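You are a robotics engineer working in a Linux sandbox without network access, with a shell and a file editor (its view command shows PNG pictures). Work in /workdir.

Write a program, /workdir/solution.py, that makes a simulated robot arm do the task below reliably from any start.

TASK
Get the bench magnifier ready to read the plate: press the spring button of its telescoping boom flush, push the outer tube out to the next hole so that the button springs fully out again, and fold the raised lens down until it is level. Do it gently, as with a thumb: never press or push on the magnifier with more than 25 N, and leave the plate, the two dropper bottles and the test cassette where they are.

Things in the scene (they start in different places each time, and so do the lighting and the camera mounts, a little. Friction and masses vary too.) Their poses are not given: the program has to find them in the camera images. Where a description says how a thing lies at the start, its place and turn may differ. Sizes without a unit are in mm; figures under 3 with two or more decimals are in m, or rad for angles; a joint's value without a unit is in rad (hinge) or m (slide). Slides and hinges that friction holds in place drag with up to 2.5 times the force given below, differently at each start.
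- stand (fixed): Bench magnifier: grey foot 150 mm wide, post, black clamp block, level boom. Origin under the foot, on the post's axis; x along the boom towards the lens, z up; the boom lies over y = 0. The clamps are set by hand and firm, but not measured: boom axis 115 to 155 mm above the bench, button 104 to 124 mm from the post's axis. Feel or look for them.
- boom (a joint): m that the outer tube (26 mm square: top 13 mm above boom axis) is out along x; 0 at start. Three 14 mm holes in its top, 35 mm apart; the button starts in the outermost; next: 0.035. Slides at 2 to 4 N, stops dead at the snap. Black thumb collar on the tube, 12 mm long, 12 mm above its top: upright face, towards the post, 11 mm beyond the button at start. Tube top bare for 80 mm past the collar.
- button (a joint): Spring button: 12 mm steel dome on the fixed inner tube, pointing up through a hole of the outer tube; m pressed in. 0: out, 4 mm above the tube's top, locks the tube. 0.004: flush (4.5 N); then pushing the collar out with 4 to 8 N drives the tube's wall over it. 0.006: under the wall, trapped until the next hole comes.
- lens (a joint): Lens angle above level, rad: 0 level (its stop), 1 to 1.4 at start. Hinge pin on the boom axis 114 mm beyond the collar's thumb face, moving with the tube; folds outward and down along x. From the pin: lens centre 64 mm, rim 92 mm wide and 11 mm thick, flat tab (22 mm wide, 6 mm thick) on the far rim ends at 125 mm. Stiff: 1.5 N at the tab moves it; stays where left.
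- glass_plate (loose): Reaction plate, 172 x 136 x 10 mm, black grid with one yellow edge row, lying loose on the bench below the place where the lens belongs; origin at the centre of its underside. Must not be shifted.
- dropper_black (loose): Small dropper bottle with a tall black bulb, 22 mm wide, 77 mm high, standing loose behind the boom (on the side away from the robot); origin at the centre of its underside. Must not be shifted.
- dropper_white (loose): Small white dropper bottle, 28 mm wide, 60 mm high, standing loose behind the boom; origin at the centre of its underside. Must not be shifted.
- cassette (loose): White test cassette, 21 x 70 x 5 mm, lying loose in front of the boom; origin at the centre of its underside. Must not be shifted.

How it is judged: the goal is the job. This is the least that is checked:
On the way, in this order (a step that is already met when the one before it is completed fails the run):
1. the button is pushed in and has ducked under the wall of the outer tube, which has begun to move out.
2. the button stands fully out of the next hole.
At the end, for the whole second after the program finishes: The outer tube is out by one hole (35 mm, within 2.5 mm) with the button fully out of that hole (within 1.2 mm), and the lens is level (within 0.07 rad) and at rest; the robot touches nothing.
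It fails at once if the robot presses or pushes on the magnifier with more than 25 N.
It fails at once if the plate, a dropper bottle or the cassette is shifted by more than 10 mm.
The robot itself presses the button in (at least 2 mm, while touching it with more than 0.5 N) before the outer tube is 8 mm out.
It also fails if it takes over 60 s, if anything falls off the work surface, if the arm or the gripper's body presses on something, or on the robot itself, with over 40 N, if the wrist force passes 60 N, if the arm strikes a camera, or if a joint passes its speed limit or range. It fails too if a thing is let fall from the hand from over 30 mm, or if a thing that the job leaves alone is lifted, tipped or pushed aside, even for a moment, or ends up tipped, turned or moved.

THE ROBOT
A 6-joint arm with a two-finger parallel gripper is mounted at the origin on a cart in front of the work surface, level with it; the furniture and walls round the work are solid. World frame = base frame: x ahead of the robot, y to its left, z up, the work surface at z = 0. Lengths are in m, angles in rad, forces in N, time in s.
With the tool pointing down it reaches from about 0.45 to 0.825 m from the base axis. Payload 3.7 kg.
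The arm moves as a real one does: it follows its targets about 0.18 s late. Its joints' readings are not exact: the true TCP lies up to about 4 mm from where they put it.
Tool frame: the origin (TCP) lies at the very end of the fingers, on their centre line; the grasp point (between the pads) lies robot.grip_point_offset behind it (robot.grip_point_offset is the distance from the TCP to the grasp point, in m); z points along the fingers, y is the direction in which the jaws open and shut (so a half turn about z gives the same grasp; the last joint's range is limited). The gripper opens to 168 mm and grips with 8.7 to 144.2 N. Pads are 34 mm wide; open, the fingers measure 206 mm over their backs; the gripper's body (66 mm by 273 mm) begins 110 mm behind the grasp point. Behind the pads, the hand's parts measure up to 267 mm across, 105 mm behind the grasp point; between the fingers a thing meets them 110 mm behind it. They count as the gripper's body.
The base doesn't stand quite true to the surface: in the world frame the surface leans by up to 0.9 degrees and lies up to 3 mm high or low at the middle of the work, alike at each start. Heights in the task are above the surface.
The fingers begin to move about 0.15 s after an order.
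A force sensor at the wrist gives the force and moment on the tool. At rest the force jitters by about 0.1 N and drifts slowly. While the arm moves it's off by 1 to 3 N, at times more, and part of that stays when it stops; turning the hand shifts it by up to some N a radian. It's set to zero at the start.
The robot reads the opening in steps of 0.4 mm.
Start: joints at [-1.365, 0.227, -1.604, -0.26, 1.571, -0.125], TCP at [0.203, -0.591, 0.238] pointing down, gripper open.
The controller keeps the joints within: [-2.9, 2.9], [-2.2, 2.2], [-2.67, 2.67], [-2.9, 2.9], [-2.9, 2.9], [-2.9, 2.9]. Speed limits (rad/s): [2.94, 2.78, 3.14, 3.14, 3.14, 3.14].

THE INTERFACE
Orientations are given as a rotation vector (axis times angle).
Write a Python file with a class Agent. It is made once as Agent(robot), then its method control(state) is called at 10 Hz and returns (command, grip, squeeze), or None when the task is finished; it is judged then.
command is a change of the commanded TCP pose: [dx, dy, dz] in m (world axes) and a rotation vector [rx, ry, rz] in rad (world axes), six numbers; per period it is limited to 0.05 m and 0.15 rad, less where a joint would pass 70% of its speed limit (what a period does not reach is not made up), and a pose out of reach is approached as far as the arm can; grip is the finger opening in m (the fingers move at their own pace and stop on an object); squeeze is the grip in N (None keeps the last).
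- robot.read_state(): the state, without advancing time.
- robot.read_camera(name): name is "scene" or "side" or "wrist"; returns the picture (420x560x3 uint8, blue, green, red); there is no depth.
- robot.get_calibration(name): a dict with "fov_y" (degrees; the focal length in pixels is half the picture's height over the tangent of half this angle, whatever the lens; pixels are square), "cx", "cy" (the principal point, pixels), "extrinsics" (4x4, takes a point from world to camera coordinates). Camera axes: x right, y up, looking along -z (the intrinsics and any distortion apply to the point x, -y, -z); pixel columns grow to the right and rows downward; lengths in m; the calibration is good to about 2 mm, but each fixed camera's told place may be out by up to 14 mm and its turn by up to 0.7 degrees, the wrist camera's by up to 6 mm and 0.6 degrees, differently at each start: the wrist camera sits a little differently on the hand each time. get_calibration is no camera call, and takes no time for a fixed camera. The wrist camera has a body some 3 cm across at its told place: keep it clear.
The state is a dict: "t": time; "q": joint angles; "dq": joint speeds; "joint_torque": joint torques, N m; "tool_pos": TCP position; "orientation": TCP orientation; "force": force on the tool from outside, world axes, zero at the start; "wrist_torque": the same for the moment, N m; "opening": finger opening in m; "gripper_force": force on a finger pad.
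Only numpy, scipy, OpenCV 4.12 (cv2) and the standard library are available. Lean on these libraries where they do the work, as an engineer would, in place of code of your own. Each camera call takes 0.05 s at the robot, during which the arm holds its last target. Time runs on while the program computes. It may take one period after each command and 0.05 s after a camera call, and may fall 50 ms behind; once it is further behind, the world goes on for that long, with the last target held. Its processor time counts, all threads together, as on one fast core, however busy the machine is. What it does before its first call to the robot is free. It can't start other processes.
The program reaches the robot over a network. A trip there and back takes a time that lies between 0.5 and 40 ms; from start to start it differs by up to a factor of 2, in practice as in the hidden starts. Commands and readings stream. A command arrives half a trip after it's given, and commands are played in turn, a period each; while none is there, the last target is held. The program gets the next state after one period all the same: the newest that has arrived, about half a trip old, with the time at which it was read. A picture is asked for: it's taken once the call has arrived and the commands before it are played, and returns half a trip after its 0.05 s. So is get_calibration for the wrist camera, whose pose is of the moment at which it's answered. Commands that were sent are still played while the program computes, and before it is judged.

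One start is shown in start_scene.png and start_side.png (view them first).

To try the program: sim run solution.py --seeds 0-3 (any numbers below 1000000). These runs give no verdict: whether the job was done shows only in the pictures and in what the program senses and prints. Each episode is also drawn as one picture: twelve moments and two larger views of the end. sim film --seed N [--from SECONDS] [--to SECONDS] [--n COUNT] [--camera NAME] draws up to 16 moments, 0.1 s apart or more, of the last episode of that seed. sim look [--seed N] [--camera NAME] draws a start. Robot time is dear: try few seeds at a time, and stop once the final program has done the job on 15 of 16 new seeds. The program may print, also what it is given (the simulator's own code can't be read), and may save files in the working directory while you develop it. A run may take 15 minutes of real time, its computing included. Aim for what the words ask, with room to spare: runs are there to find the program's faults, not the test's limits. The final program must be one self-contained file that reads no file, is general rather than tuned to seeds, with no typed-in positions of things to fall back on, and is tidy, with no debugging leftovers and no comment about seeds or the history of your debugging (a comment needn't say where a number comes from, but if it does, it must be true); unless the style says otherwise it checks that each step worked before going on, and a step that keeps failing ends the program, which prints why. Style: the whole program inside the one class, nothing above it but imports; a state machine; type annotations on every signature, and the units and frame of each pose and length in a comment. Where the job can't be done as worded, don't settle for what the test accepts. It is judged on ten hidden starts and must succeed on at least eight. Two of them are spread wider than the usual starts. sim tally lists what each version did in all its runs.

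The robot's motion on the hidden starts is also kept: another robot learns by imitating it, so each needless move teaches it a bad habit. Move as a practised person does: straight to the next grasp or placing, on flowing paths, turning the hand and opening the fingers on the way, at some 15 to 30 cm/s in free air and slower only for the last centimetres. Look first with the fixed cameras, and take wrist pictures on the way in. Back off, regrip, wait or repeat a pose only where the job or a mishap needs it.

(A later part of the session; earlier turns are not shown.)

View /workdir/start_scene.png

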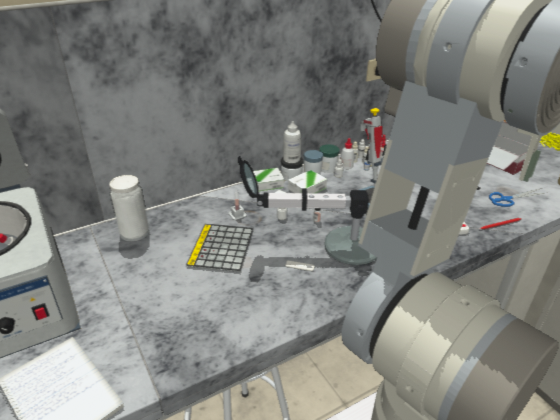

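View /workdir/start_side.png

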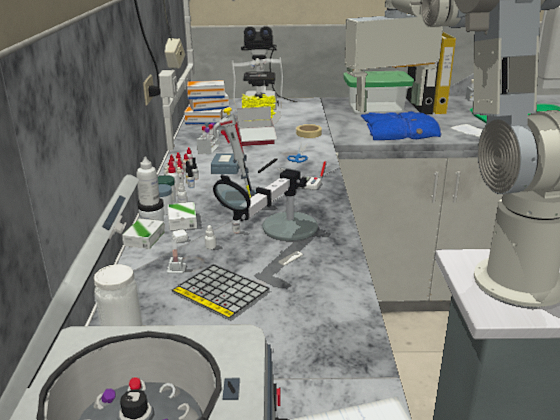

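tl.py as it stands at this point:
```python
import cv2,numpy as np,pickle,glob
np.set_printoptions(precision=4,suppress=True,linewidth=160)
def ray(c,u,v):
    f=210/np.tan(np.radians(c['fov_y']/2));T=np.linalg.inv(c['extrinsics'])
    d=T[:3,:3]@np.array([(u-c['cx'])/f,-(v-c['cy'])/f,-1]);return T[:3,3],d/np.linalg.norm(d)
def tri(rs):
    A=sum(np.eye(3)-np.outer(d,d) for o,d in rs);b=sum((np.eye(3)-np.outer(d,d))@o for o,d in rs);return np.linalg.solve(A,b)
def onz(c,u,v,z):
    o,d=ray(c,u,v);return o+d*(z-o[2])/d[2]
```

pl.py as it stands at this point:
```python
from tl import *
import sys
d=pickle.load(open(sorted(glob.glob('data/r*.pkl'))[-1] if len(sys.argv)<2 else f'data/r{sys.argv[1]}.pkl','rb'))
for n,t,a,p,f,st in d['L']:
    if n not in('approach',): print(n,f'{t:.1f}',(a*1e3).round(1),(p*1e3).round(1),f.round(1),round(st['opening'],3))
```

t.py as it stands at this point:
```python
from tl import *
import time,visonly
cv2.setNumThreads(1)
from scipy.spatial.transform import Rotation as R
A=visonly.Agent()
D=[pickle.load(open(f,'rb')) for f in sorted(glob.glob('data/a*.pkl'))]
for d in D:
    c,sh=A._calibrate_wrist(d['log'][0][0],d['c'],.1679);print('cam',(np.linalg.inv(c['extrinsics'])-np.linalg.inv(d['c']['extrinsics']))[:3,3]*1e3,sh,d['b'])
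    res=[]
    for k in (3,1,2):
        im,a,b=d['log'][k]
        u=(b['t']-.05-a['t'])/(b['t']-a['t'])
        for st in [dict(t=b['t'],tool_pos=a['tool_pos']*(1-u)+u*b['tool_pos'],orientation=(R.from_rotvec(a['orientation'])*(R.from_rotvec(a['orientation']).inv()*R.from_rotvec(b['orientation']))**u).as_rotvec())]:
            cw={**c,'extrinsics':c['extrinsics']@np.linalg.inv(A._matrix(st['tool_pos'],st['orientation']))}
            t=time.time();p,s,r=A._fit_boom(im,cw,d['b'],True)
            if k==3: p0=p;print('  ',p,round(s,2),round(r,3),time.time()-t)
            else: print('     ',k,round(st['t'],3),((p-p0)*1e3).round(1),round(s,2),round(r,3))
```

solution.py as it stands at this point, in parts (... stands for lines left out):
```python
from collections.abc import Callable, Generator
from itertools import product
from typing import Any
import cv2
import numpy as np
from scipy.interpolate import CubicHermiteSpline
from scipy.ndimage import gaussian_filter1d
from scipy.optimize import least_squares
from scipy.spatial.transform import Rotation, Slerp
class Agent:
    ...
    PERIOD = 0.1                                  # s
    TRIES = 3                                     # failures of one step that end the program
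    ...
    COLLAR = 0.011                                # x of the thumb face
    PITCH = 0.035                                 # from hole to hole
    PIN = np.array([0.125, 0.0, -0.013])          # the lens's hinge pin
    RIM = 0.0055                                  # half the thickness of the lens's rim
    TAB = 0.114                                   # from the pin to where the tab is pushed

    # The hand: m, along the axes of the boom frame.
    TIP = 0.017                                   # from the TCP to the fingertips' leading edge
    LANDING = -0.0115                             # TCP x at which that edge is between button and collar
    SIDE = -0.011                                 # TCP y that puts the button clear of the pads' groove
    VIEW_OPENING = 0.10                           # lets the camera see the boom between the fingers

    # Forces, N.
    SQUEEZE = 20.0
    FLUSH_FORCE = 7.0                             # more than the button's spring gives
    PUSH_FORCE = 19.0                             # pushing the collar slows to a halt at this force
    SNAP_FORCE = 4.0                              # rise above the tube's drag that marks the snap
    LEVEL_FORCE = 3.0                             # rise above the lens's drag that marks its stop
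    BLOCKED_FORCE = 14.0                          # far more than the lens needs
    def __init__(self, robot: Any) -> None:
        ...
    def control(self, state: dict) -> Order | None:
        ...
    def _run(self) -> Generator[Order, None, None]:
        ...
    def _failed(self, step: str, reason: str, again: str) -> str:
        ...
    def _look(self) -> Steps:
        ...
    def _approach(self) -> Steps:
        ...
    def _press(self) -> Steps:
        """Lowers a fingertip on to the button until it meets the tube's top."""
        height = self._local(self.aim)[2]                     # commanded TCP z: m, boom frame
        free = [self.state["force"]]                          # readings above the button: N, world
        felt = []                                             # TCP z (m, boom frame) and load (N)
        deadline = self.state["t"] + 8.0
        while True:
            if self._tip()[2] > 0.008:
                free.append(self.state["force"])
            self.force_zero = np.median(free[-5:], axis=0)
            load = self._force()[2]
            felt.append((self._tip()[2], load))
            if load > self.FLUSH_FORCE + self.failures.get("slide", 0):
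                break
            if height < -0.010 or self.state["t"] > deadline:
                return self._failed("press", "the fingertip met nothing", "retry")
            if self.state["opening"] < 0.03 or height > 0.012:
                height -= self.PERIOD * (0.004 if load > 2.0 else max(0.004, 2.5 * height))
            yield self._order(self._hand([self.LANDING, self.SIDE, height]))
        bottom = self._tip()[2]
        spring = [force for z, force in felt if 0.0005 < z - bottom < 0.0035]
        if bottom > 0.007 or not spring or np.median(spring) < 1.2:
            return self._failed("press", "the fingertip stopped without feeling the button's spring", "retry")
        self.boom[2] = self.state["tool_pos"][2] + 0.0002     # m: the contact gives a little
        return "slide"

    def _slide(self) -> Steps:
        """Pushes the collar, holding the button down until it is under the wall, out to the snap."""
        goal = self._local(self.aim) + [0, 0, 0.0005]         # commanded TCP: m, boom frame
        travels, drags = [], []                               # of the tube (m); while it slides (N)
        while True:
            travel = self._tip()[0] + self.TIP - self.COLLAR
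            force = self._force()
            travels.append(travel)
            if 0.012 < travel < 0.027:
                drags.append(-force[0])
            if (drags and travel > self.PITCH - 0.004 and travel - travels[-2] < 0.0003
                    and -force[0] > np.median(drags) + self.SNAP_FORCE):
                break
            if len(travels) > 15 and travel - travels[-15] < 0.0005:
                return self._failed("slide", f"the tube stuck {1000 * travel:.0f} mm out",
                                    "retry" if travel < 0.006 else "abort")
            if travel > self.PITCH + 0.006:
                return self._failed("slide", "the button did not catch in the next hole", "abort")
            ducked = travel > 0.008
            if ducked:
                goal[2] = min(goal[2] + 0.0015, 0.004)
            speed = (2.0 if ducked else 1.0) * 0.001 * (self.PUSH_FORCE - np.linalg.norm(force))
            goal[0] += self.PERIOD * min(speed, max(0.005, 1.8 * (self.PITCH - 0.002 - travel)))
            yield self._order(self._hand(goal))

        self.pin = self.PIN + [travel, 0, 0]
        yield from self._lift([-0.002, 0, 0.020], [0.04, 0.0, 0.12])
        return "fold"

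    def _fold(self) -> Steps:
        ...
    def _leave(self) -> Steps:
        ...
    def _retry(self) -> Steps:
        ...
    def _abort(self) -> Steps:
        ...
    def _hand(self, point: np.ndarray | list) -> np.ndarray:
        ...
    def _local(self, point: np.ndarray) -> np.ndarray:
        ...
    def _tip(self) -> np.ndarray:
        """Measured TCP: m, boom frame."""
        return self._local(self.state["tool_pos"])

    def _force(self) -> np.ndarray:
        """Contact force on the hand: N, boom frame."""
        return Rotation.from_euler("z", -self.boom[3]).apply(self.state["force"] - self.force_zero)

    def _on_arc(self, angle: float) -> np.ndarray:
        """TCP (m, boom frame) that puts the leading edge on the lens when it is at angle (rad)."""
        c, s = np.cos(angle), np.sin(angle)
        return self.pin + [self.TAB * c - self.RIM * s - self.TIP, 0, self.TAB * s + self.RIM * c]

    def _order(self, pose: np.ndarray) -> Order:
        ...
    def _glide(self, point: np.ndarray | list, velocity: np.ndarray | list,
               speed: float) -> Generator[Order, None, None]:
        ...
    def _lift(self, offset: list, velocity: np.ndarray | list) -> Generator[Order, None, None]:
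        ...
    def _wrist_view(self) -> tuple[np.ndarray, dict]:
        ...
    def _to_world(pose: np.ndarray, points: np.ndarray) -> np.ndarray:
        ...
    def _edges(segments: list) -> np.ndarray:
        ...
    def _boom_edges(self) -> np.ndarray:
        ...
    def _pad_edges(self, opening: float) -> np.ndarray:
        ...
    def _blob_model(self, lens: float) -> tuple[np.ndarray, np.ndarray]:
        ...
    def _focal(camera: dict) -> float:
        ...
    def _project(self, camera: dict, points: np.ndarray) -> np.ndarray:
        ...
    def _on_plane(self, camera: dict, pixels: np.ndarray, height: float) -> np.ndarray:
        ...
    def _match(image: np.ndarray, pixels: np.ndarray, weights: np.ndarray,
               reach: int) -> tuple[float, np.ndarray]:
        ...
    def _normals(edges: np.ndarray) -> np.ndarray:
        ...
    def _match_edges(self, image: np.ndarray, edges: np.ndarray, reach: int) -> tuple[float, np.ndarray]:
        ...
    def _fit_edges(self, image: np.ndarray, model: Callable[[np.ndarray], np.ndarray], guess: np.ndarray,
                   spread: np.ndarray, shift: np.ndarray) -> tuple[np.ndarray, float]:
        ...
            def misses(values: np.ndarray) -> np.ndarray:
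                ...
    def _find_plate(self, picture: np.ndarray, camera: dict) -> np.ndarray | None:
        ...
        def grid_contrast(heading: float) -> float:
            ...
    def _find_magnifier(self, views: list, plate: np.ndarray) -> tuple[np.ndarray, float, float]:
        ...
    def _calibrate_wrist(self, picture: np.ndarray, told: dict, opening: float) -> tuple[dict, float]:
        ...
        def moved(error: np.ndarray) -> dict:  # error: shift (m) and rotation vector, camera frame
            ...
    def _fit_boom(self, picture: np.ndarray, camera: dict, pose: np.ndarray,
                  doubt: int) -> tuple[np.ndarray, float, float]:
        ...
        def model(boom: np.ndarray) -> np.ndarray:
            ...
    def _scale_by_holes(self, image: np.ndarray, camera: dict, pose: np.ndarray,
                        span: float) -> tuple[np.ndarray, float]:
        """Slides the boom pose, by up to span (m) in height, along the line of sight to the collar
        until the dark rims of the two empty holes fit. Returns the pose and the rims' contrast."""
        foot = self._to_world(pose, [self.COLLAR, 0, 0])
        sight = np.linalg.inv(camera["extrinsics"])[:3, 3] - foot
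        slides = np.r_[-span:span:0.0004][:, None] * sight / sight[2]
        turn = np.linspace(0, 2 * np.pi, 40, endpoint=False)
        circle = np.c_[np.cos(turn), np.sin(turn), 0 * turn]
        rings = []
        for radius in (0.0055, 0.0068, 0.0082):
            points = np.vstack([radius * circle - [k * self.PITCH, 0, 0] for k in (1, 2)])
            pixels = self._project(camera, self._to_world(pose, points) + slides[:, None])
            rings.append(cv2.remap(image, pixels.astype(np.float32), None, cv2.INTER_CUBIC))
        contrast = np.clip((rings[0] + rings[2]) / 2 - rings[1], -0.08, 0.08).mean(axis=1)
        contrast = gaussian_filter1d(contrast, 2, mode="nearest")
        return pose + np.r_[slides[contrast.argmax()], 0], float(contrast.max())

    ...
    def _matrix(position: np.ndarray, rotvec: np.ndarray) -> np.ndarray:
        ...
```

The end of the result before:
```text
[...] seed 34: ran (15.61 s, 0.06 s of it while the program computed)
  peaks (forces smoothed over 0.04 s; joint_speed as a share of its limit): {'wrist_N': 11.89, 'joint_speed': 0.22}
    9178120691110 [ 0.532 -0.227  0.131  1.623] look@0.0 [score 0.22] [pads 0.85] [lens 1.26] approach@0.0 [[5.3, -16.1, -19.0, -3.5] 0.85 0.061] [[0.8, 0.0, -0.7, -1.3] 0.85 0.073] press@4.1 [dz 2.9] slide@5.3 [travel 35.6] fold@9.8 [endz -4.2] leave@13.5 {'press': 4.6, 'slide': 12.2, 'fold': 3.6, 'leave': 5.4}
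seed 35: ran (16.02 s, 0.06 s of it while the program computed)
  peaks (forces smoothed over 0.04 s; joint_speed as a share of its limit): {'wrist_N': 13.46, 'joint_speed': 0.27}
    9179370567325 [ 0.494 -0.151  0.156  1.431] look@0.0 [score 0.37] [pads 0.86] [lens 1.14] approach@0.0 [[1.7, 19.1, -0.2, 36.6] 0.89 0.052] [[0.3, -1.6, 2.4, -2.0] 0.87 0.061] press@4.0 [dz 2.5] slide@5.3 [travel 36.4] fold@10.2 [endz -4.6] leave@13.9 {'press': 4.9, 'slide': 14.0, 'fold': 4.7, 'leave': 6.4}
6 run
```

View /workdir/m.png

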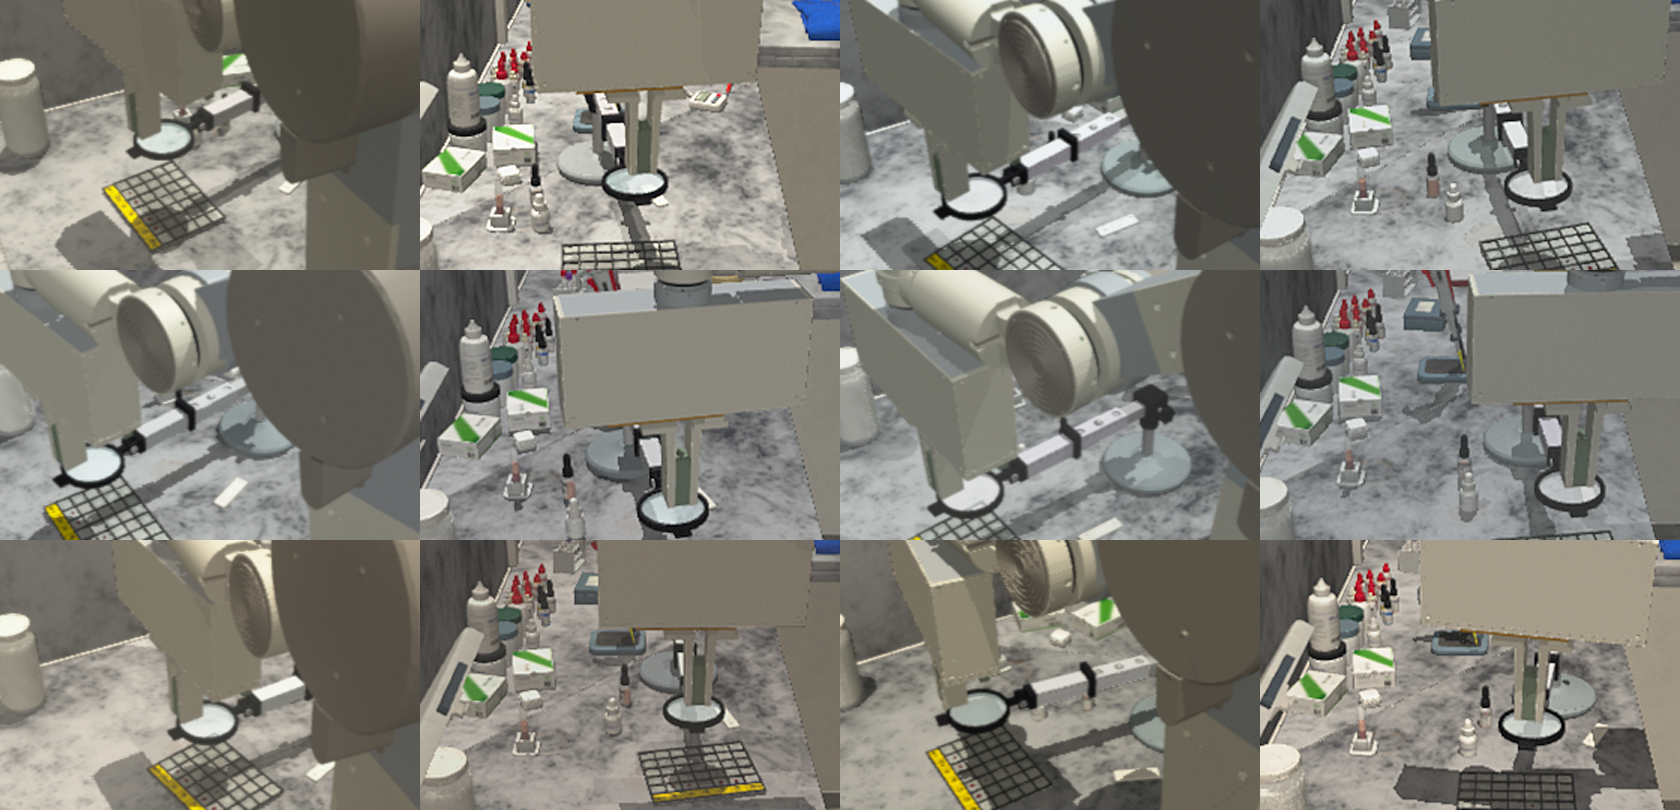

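```bash
cd /workdir; cat > t.py <<'E'
from tl import *
src=open('solution.py').read()
D=[pickle.load(open(f,'rb')) for f in sorted(glob.glob('data/r*.pkl'))]
for dep in ('0','0.001','0.002'):
    g={};exec(src.replace("[k * self.PITCH, 0, 0]",f"[k * self.PITCH, 0, {dep}]"),g);A=g['Agent'](None)
    o=[]
    for d in D:
        im,c,p,s,r=d['F'][-1];q=A._fit_boom(im,c,p.copy(),0)[0];u=np.array([np.cos(r[3]),np.sin(r[3])])
        o.append([1e3*(d['boom'][2]-q[2]),1e3*(d['pin'][0]-.125-(q-r)[:2]@u)])
    print(dep,np.array(o).T.round(1))
from scipy.spatial.transform import Rotation as R
for d in D:
    A.boom=d['boom'];cam,_=A._calibrate_wrist(*d['C']);im,told=d['end'][2]
    # tool pose at the end from the told camera
    T=np.linalg.inv(told['extrinsics'])@d['C'][1]['extrinsics'];cw={**cam,'extrinsics':cam['extrinsics']@np.linalg.inv(T)}
    g=np.log(cv2.cvtColor(im,6).astype('f')+20)
    print('q3 min',min(l[5]['q'][2] for l in d['L']).round(2),'r min',min(np.hypot(*l[5]['tool_pos'][:2]) for l in d['L']).round(3), 'vmax',np.max(np.linalg.norm(np.diff([l[5]['tool_pos'] for l in d['L']],axis=0),axis=1)/np.diff([l[1] for l in d['L']])).round(2))
    L=[l for l in d['L'] if l[0] in('fold','leave')][-22:-3];print('  z',np.array([l[3][2]*1e3+7.5 for l in L]).round(1));print('  F',np.array([l[4][2] for l in L]).round(1))
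E
python3 t.py; sim film --seed 33 --from 9.2 --to 11.4 --n 12 --camera wrist;  sim film --seed 33 --from 13.6 --to 16.4 --n 12 --camera scene
```

```text
0 [[ 1.4  1.2  3.9  1.5  0.8  2.9  2.5]
 [36.2 35.9 35.7 36.8 36.6 35.6 36.4]]
0.001 [[ 1.8  2.   4.3  1.9  1.2  3.3  3.3]
 [36.  35.6 35.5 36.6 36.4 35.4 36.1]]
0.002 [[ 2.6  2.4  4.7  2.7  2.   4.1  4.1]
 [35.7 35.4 35.3 36.3 36.1 35.1 35.7]]
q3 min -1.89 r min 0.55 vmax 0.31
  z [ 4.1  3.4  2.8  2.1  1.5  0.9  0.3 -0.3 -0.9 -1.5 -2.1 -2.7 -3.2 -3.7 -4.3 -4.8 -5.4 -5.8 -5.5]
  F [0.7 0.8 0.6 0.2 0.3 0.2 0.4 0.3 0.5 0.2 0.3 0.7 1.3 1.9 2.7 3.6 4.6 4.2 2.3]
q3 min -1.96 r min 0.568 vmax 0.31
  z [59.9 51.2 42.3 33.  23.9 16.2 11.   7.8  5.7  4.1  2.9  1.7  0.5 -0.7 -1.7 -2.7 -3.7 -3.8 -0.5]
  F [ 0.7  0.   0.2  1.3  0.3  0.6  0.2  0.2  0.4  0.3  0.4  1.1  1.1  1.4  2.2  3.3  3.7  3.  -0.8]
q3 min -2.11 r min 0.528 vmax 0.31
  z [49.9 41.  31.7 22.6 15.3 10.4  7.4  5.4  4.   2.7  1.5  0.3 -0.9 -1.9 -2.9 -3.9 -4.9 -4.8 -1.4]
  F [-0.4  0.7  1.3 -0.4  0.5  0.2 -0.2 -0.4 -0.5 -0.5 -0.2 -0.1  0.   0.9  2.3  3.8  3.8  3.9 -0.5]
q3 min -2.02 r min 0.561 vmax 0.31
  z [50.6 41.7 32.5 23.4 15.9 10.8  7.6  5.6  4.1  2.9  1.6  0.4 -0.8 -1.9 -2.8 -3.8 -4.9 -4.9 -1.9]
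  F [-0.9 -0.5 -0.7 -0.1 -1.4 -0.6 -0.6 -0.9 -0.  -0.1  0.1 -0.6 -0.3  0.3  1.7  2.8  3.7  3.1 -1.7]
q3 min -2.24 r min 0.479 vmax 0.3
  z [42.7 33.5 24.3 16.5 11.2  7.9  5.7  4.2  3.   1.8  0.5 -0.6 -1.8 -2.8 -3.8 -4.8 -5.7 -5.8 -2.6]
  F [1.8 1.6 1.6 1.5 1.  1.2 1.2 0.5 0.9 0.6 0.8 1.  1.3 3.  4.  5.2 5.9 5.  0.9]
q3 min -2.17 r min 0.518 vmax 0.31
  z [47.6 38.6 29.2 20.4 13.7  9.4  6.8  5.   3.7  2.4  1.2 -0.  -1.2 -2.2 -3.2 -4.2 -5.2 -5.2 -1.7]
  F [ 0.9  0.7  0.5 -0.   0.5  0.5  0.5  0.5  0.3  0.3 -0.1  0.1  0.1  1.9  3.3  4.2  5.3  4.4 -0.4]
q3 min -2.09 r min 0.516 vmax 0.3
  z [44.4 35.2 25.9 17.7 12.   8.4  6.1  4.5  3.2  2.   0.8 -0.4 -1.6 -2.7 -3.7 -4.6 -5.6 -5.5 -2.2]
  F [2.7 3.3 2.8 2.7 3.2 2.8 2.4 2.3 2.6 2.6 2.1 2.4 2.1 3.4 4.5 5.7 6.2 5.5 1.2]
picture: /workdir/pics/part_0_33.png
picture: /workdir/pics/part_1_33.png
```

View /workdir/pics/part_0_33.png

View /workdir/pics/part_1_33.png

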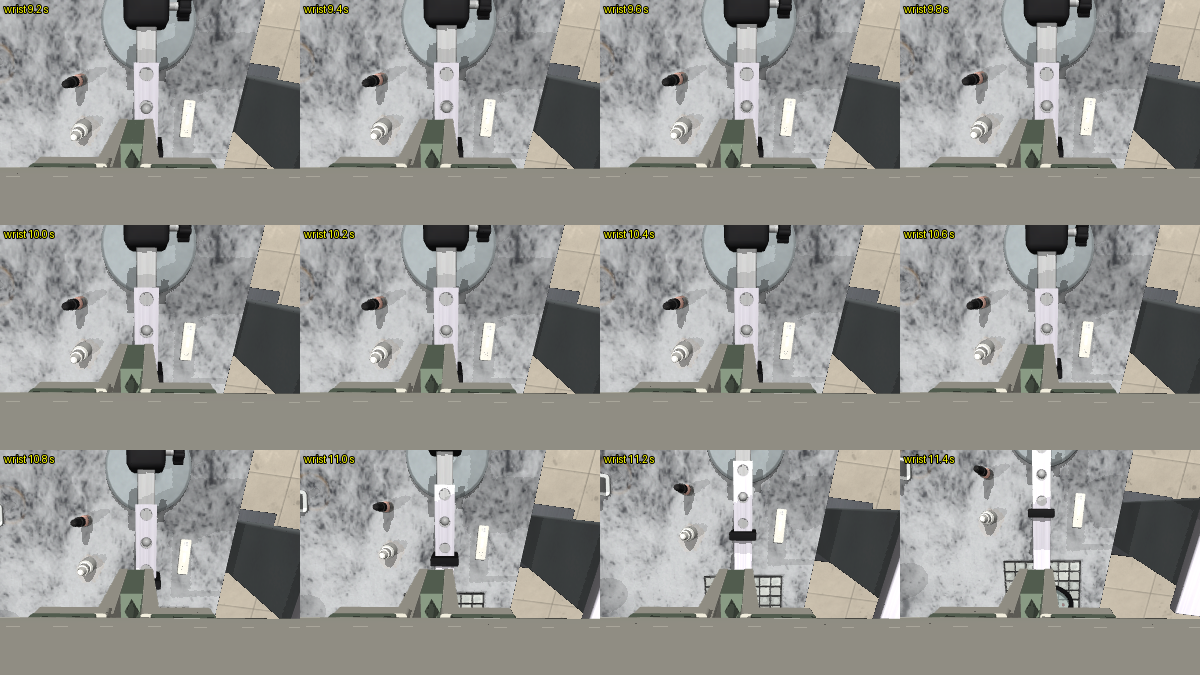

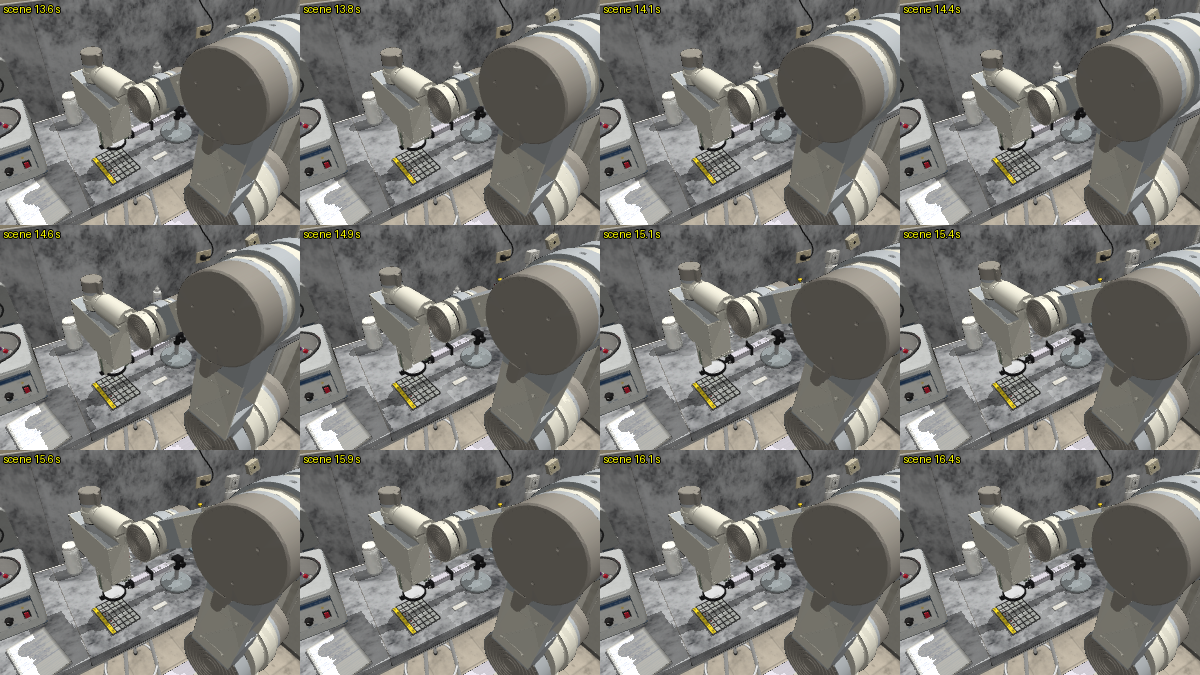

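```bash
cd /workdir; python3 - <<'E'
s=open('solution.py').read()
def rep(a,b):
    global s
    assert s.count(a)==1,a
    s=s.replace(a,b)
rep("max(0.004, 2.5 * height))","max(0.004, 2.5 * (height - 0.002)))")
rep("self._tip()[2] > 0.008:","self._tip()[2] > 0.010:")
rep("bottom > 0.007","bottom > 0.008")
rep("LANDING = -0.0115","LANDING = -0.0105")
open('solution.py','w').write(s)
from tl import *
L=pickle.load(open('data/e0.pkl','rb'))
print('pipette top',tri([ray(L[0]['scene'][1],383,101),ray(L[0]['side'][1],232,102)]))
E
sh mk.sh; cp dev.py inj.py; cat >> inj.py <<'E'
Dev=Agent
class Agent(Dev):
    n=0
    def _fit_boom(s,im,c,p,d):
        q,a,b=super()._fit_boom(im,c,p,d);s.n+=1
        if s.n==1: return q,0.1,b                       # unusable first picture
        if s.n==3: q=q-np.r_[np.cos(q[3]),np.sin(q[3]),0,0]*.013   # lands short of the button
        return q,a,b
    def _find_magnifier(s,v,p):
        q,l,sc=super()._find_magnifier(v,p);return q+[.025,-.02,0,.12],l,sc
E
sim run inj.py --seeds 40-41 | grep -v -e drawn -e printed
```

```text
pipette top [ 0.6728 -0.4291  0.2847]
seed 40: ran (23.53 s, 0.07 s of it while the program computed)
  peaks (forces smoothed over 0.04 s; joint_speed as a share of its limit): {'wrist_N': 16.55, 'joint_speed': 0.33}
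    approach failed: boom unclear (edges 0.10, holes 0.033); trying again
    press failed: the fingertip stopped without feeling the button's spring; trying again
    9279152405888 [ 0.538 -0.167  0.134  0.967] look@0.0 [score 0.39] [pads 0.84] [lens 1.20] approach@0.0 [[-17.9, 6.1, -22.6, -83.5] 0.63 0.033] retry@2.8 approach@3.5 [[-18.3, 4.0, -19.7, -91.9] 0.82 0.059] [[-0.5, -0.9, 1.0, -2.0] 0.75 0.070] press@5.3 [dz 0.0] retry@6.9 approach@8.5 [[8.1, 12.3, -2.3, 0.5] 0.90 0.048] [[-0.5, -1.4, 2.1, 1.5] 0.80 0.071] press@10.1 [dz 3.1] slide@11.6 [travel 35.8] fold@17.4 [endz -7.1] leave@21.4 {'press': 7.3, 'slide': 16.4, 'fold': 4.7, 'leave': 7.2}
seed 41: ran (22.27 s, 0.07 s of it while the program computed)
  peaks (forces smoothed over 0.04 s; joint_speed as a share of its limit): {'wrist_N': 12.59, 'joint_speed': 0.18}
    approach failed: boom unclear (edges 0.10, holes 0.021); trying again
    press failed: the fingertip stopped without feeling the button's spring; trying again
    9274925119360 [ 0.48  -0.199  0.139  1.764] look@0.0 [score 0.29] [pads 0.91] [lens 1.32] approach@0.0 [[-21.6, 24.3, -20.0, -111.0] 0.80 0.021] retry@2.6 approach@3.4 [[-21.8, 24.8, -21.0, -113.4] 0.85 0.022] [[0.9, -0.9, 0.5, 4.1] 0.68 0.050] press@5.2 [dz 0.0] retry@7.1 approach@8.7 [[-3.0, 12.5, 0.6, -2.4] 0.86 0.020] [[0.6, -0.3, -1.7, 0.9] 0.77 0.051] press@10.3 [dz 2.7] slide@11.9 [travel 36.4] fold@16.4 [endz -3.5] leave@20.1 {'press': 5.9, 'slide': 12.6, 'fold': 4.4, 'leave': 4.3}
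2 run
```

```bash
cd /workdir; python3 pl.py 9279152405888 | grep slide | awk 'NR%2==1'; cat > t.py <<'E'
from tl import *
src=open('solution.py').read().replace('        return pose + np.r_[slides[contrast.argmax()], 0]','        self.cv=contrast\n        return pose + np.r_[slides[contrast.argmax()], 0]')
g={};exec(src,g);A=g['Agent'](None)
D=[pickle.load(open(f,'rb')) for f in sorted(glob.glob('data/r*.pkl'))]
rng=np.random.default_rng(0)
for d in D:
    im,c,p,s,r=d['F'][0];q0=A._fit_boom(im,c,p.copy(),1);cv=A.cv;k=cv.argmax();sec=np.r_[cv[:max(k-30,0)],cv[k+30:]].max()
    bad=[]
    for i in range(25):
        q=A._fit_boom(im,c,q0[0]+rng.uniform(-1,1,4)*[.025,.025,.028,.1],1)
        if np.abs(q[0]-q0[0])[:3].max()>.003: bad.append((((q[0]-q0[0])*1e3).round().tolist(),round(q[1],2),round(q[2],3)))
    print(round(q0[2],3),round(sec,3),len(bad),bad[:4])
d=pickle.load(open('data/r9274925119360.pkl','rb'))
cv2.imwrite('m.png',np.hstack([cv2.resize(f[0][60:330,200:380],None,fx=3,fy=3,interpolation=cv2.INTER_CUBIC) for f in d['F'][1:4]]))
E
OMP_NUM_THREADS=1 python3 t.py
```

View /workdir/m.png

```text
slide 11.6 [ -9.4 -11.   -1.6] [-10.8 -11.6  -0.2] [-0.1  2.8  7.1] 0.0
slide 11.8 [ -8.  -11.   -1.6] [-10.8 -11.7  -0.5] [-0.6  5.2 11.6] 0.0
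slide 12.0 [ -7.  -11.   -1.6] [-10.7 -11.7  -0.6] [-5.6  4.6 12.5] 0.0
slide 12.2 [ -6.2 -11.   -1.6] [-10.  -11.8  -0.6] [-6.3  5.7 12.9] 0.0
slide 12.4 [ -5.5 -11.   -1.6] [ -9.1 -11.8  -0.6] [-6.3  5.  12.8] 0.0
slide 12.6 [ -4.7 -11.   -1.6] [ -8.4 -11.8  -0.6] [-6.   5.1 12.6] 0.0
slide 12.8 [ -4.  -11.   -1.6] [ -7.8 -11.8  -0.7] [-7.3  5.5 12.7] 0.0
slide 13.0 [ -3.3 -11.   -1.6] [ -7.4 -11.9  -0.7] [-6.5  5.6 13.1] 0.0
slide 13.2 [ -2.8 -11.   -1.6] [ -7.  -11.9  -0.7] [-8.2  6.5 12.5] 0.0
slide 13.4 [ -2.1 -11.   -1.6] [ -6.2 -11.9  -0.7] [-6.3  6.  13.1] 0.0
slide 13.6 [ -1.3 -11.   -1.6] [ -5.4 -11.9  -0.7] [-6.7  5.5 12.3] 0.0
slide 13.8 [ -0.4 -11.   -1.6] [ -4.5 -11.9  -0.7] [-5.7  5.7 11.9] 0.0
slide 14.0 [  0.7 -11.   -1.6] [ -3.4 -11.8  -0.6] [-4.5  4.3 11.8] 0.0
slide 14.2 [  1.9 -11.   -1.6] [ -2.3 -11.8  -0.6] [-4.3  3.9 11.2] 0.0
slide 14.4 [  3.2 -11.   -1.6] [ -1.1 -11.8  -0.7] [-4.2  4.2 10.9] 0.0
slide 14.6 [  4.6 -11.   -1.6] [  0.2 -11.8  -0.7] [-4.3  3.7 10.6] 0.0
slide 14.8 [  5.9 -11.   -1.6] [  1.5 -11.8  -0.7] [-4.3  4.5 10.8] 0.0
slide 15.0 [  8.8 -11.    1.4] [  2.9 -11.8  -0.7] [-4.4  3.2 10.1] 0.0
slide 15.2 [ 14.2 -11.    4. ] [  5.2 -11.3  -0.1] [-2.2 -0.2  2.3] 0.0
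slide 15.4 [ 19.7 -11.    4. ] [ 10.  -10.5   2. ] [-6.2 -0.3 -5.5] 0.0
slide 15.6 [ 23.9 -11.    4. ] [ 16.  -10.8   4.3] [-5.2  0.6 -4.8] 0.0
slide 15.8 [ 26.6 -11.    4. ] [ 20.9 -10.9   4.5] [-4.8  1.3 -3.5] 0.0
slide 16.0 [ 27.7 -11.    4. ] [ 24.9 -11.1   4.7] [-4.2  1.2 -4.1] 0.0
slide 16.2 [ 28.7 -11.    4. ] [ 26.8 -11.3   4.8] [-4.3  1.5 -3.3] 0.0
slide 16.4 [ 29.7 -11.    4. ] [ 27.9 -11.3   4.9] [-4.3  1.6 -3.5] 0.0
slide 16.6 [ 30.7 -11.    4. ] [ 29.  -11.3   4.9] [-4.   1.9 -3.7] 0.0
slide 16.8 [ 31.7 -11.    4. ] [ 29.6 -11.4   4.9] [-7.1  1.7 -3.4] 0.0
slide 17.0 [ 27.8 -11.5   6.8] [ 29.8 -11.5   4.8] [-10.    2.5  -2.7] 0.0
slide 17.2 [ 26.  -11.5  15.5] [ 29.8 -11.1   5.1] [-4.3  0.  -4.6] 0.0
0.075 0.003 0 []
0.073 0.003 0 []
0.043 0.006 0 []
0.061 -0.002 0 []
0.074 0.009 0 []
0.061 0.001 0 []
0.052 0.005 0 []
0.021 0.005 0 []
0.033 0.004 0 []
```

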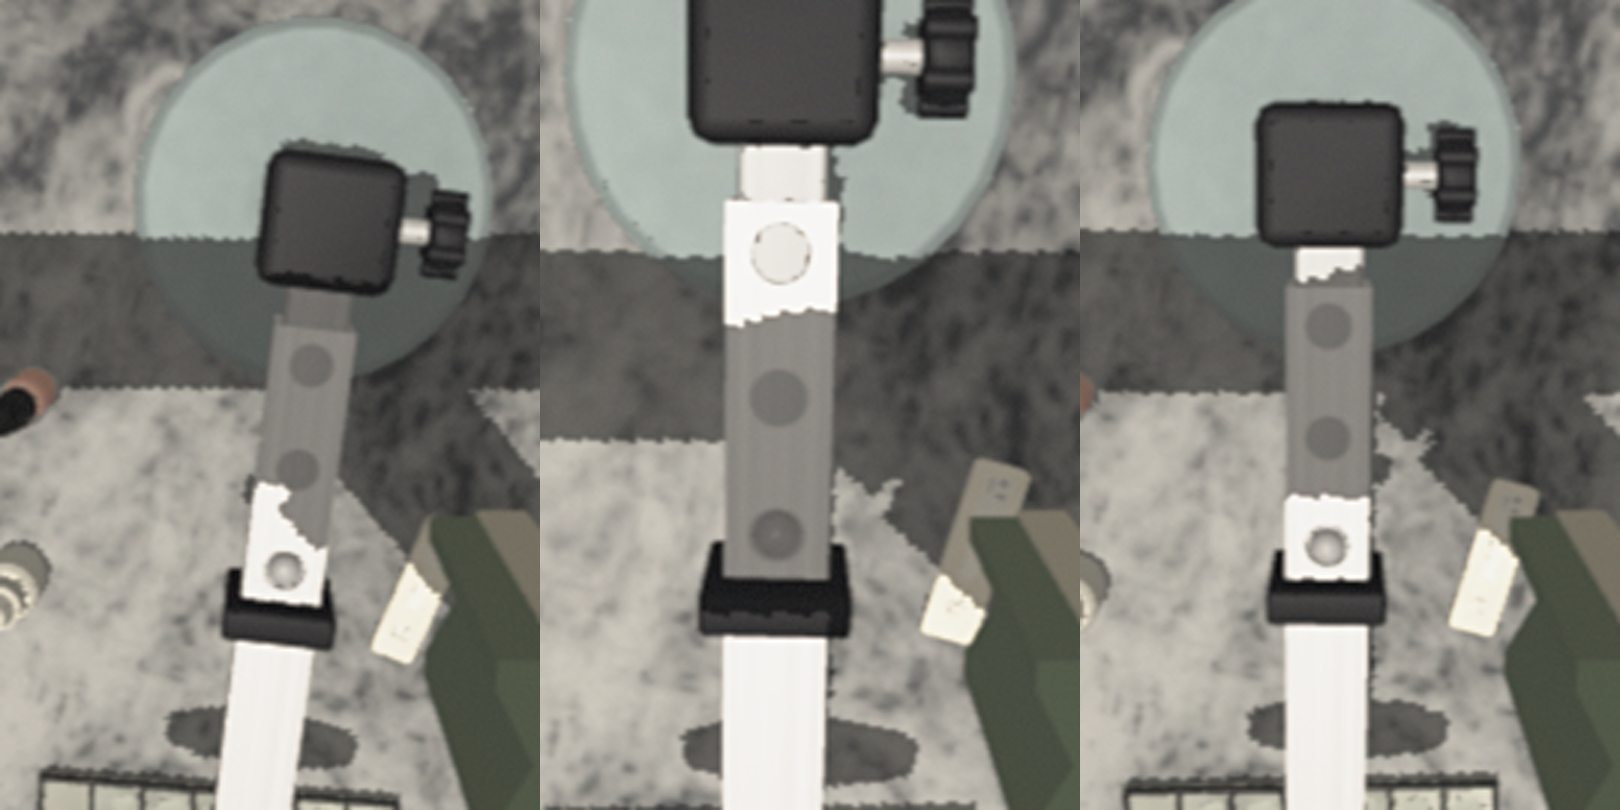

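```bash
cd /workdir; cp solution.py prev.py; python3 - <<'E'
s=open('solution.py').read()
def rep(a,b):
    global s
    assert s.count(a)==1,a
    s=s.replace(a,b)
rep("(0.0055, 0.0068, 0.0082)","(0.0065, 0.0080)")
rep("np.clip((rings[0] + rings[2]) / 2 - rings[1], -0.08, 0.08)","np.clip(rings[1] - rings[0], -0.15, 0.15)")
rep('''                goal[2] = min(goal[2] + 0.0015, 0.004)
''','''                goal[2] = min(goal[2] + 0.0015, 0.004)
            else:
                goal[2] = np.clip(goal[2] + 0.00004 * (force[2] - self._flush_force()), -0.003, -0.0005)
''')
rep('self.FLUSH_FORCE + self.failures.get("slide", 0)','self._flush_force()')
rep('''    def _on_arc(''','''    def _flush_force(self) -> float:
        """Force (N) that holds the button down: a little more each time the tube has stuck."""
        return self.FLUSH_FORCE + self.failures.get("slide", 0)

    def _on_arc(''')
open('solution.py','w').write(s)
E
cat > t.py <<'E'
from tl import *
D=[pickle.load(open(f,'rb')) for f in sorted(glob.glob('data/r*.pkl'))]
for f in ('prev.py','solution.py'):
  src=open(f).read().replace('        return pose + np.r_[slides[contrast.argmax()], 0]','        self.cv=contrast\n        return pose + np.r_[slides[contrast.argmax()], 0]')
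  g={};exec(src,g);A=g['Agent'](None)
  for i in (0,-1):
    o=[]
    for d in D:
      im,c,p,s,r=d['F'][i];q=A._fit_boom(im,c,p.copy(),s if s in(0,1,2) else 1);cv=A.cv;k=cv.argmax();sec=np.r_[-1,cv[:max(k-45,0)],cv[k+45:]].max()
      o.append([1e3*(d['boom'][2]-q[0][2]),q[2],sec])
    print(f,i);print(np.array(o).T.round(3))
for d in [pickle.load(open(f,'rb')) for f in sorted(glob.glob('data/a*.pkl'))]:
    c,sh=A._calibrate_wrist(d['log'][0][0],d['c'],.1679);o=[]
    for k in (1,2,3):
        im,a,b=d['log'][k];u=(b['t']-.05-a['t'])/(b['t']-a['t'])
        cw={**c,'extrinsics':c['extrinsics']@np.linalg.inv(A._matrix(a['tool_pos']*(1-u)+u*b['tool_pos'],a['orientation']))}
        p,s,r=A._fit_boom(im,cw,d['b'].copy(),1);o+=[p[2],r]
    print(np.array(o))
E
OMP_NUM_THREADS=1 python3 t.py
```

```text
prev.py 0
[[ 2.302  1.724  1.711  0.007  0.773  2.15   4.876  1.02   6.954]
 [ 0.075  0.073  0.043  0.061  0.074  0.061  0.052  0.021  0.033]
 [ 0.003  0.003  0.006 -0.002  0.009  0.001  0.005  0.005 -0.001]]
prev.py -1
[[ 1.434  1.163  3.878  1.512  0.835  2.877  2.455  2.685  3.137]
 [ 0.078  0.074  0.065  0.071  0.076  0.073  0.061  0.051  0.071]
 [-0.001 -0.005 -0.003 -1.    -0.004  0.     0.002 -0.002  0.003]]
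solution.py 0
[[ 1.102  1.324  2.511 -1.193  0.773  2.15   4.476  0.22   5.354]
 [ 0.145  0.036  0.107  0.094  0.145  0.124  0.12   0.117  0.074]
 [ 0.035  0.011  0.039  0.01   0.03   0.005  0.037  0.029 -0.004]]
solution.py -1
[[ 1.434  0.763  3.478  1.112  0.835  2.477  2.055  2.285  3.137]
 [ 0.144  0.035  0.094  0.098  0.147  0.141  0.132  0.124  0.132]
 [ 0.01   0.008  0.007 -1.    -0.     0.007 -1.     0.012  0.01 ]]
[0.1444 0.1427 0.1447 0.1455 0.1444 0.1451]
[0.1261 0.1296 0.1266 0.1307 0.1266 0.128 ]
[0.1546 0.1033 0.1523 0.1068 0.1496 0.105 ]
[0.1406 0.0527 0.1424 0.0754 0.1428 0.0777]
[0.1531 0.1268 0.1517 0.1073 0.1524 0.1086]
[0.1405 0.1299 0.1406 0.0977 0.1427 0.1279]
[0.1523 0.0819 0.1529 0.0924 0.1525 0.0883]
[0.1341 0.1034 0.1333 0.1028 0.135  0.1049]
```

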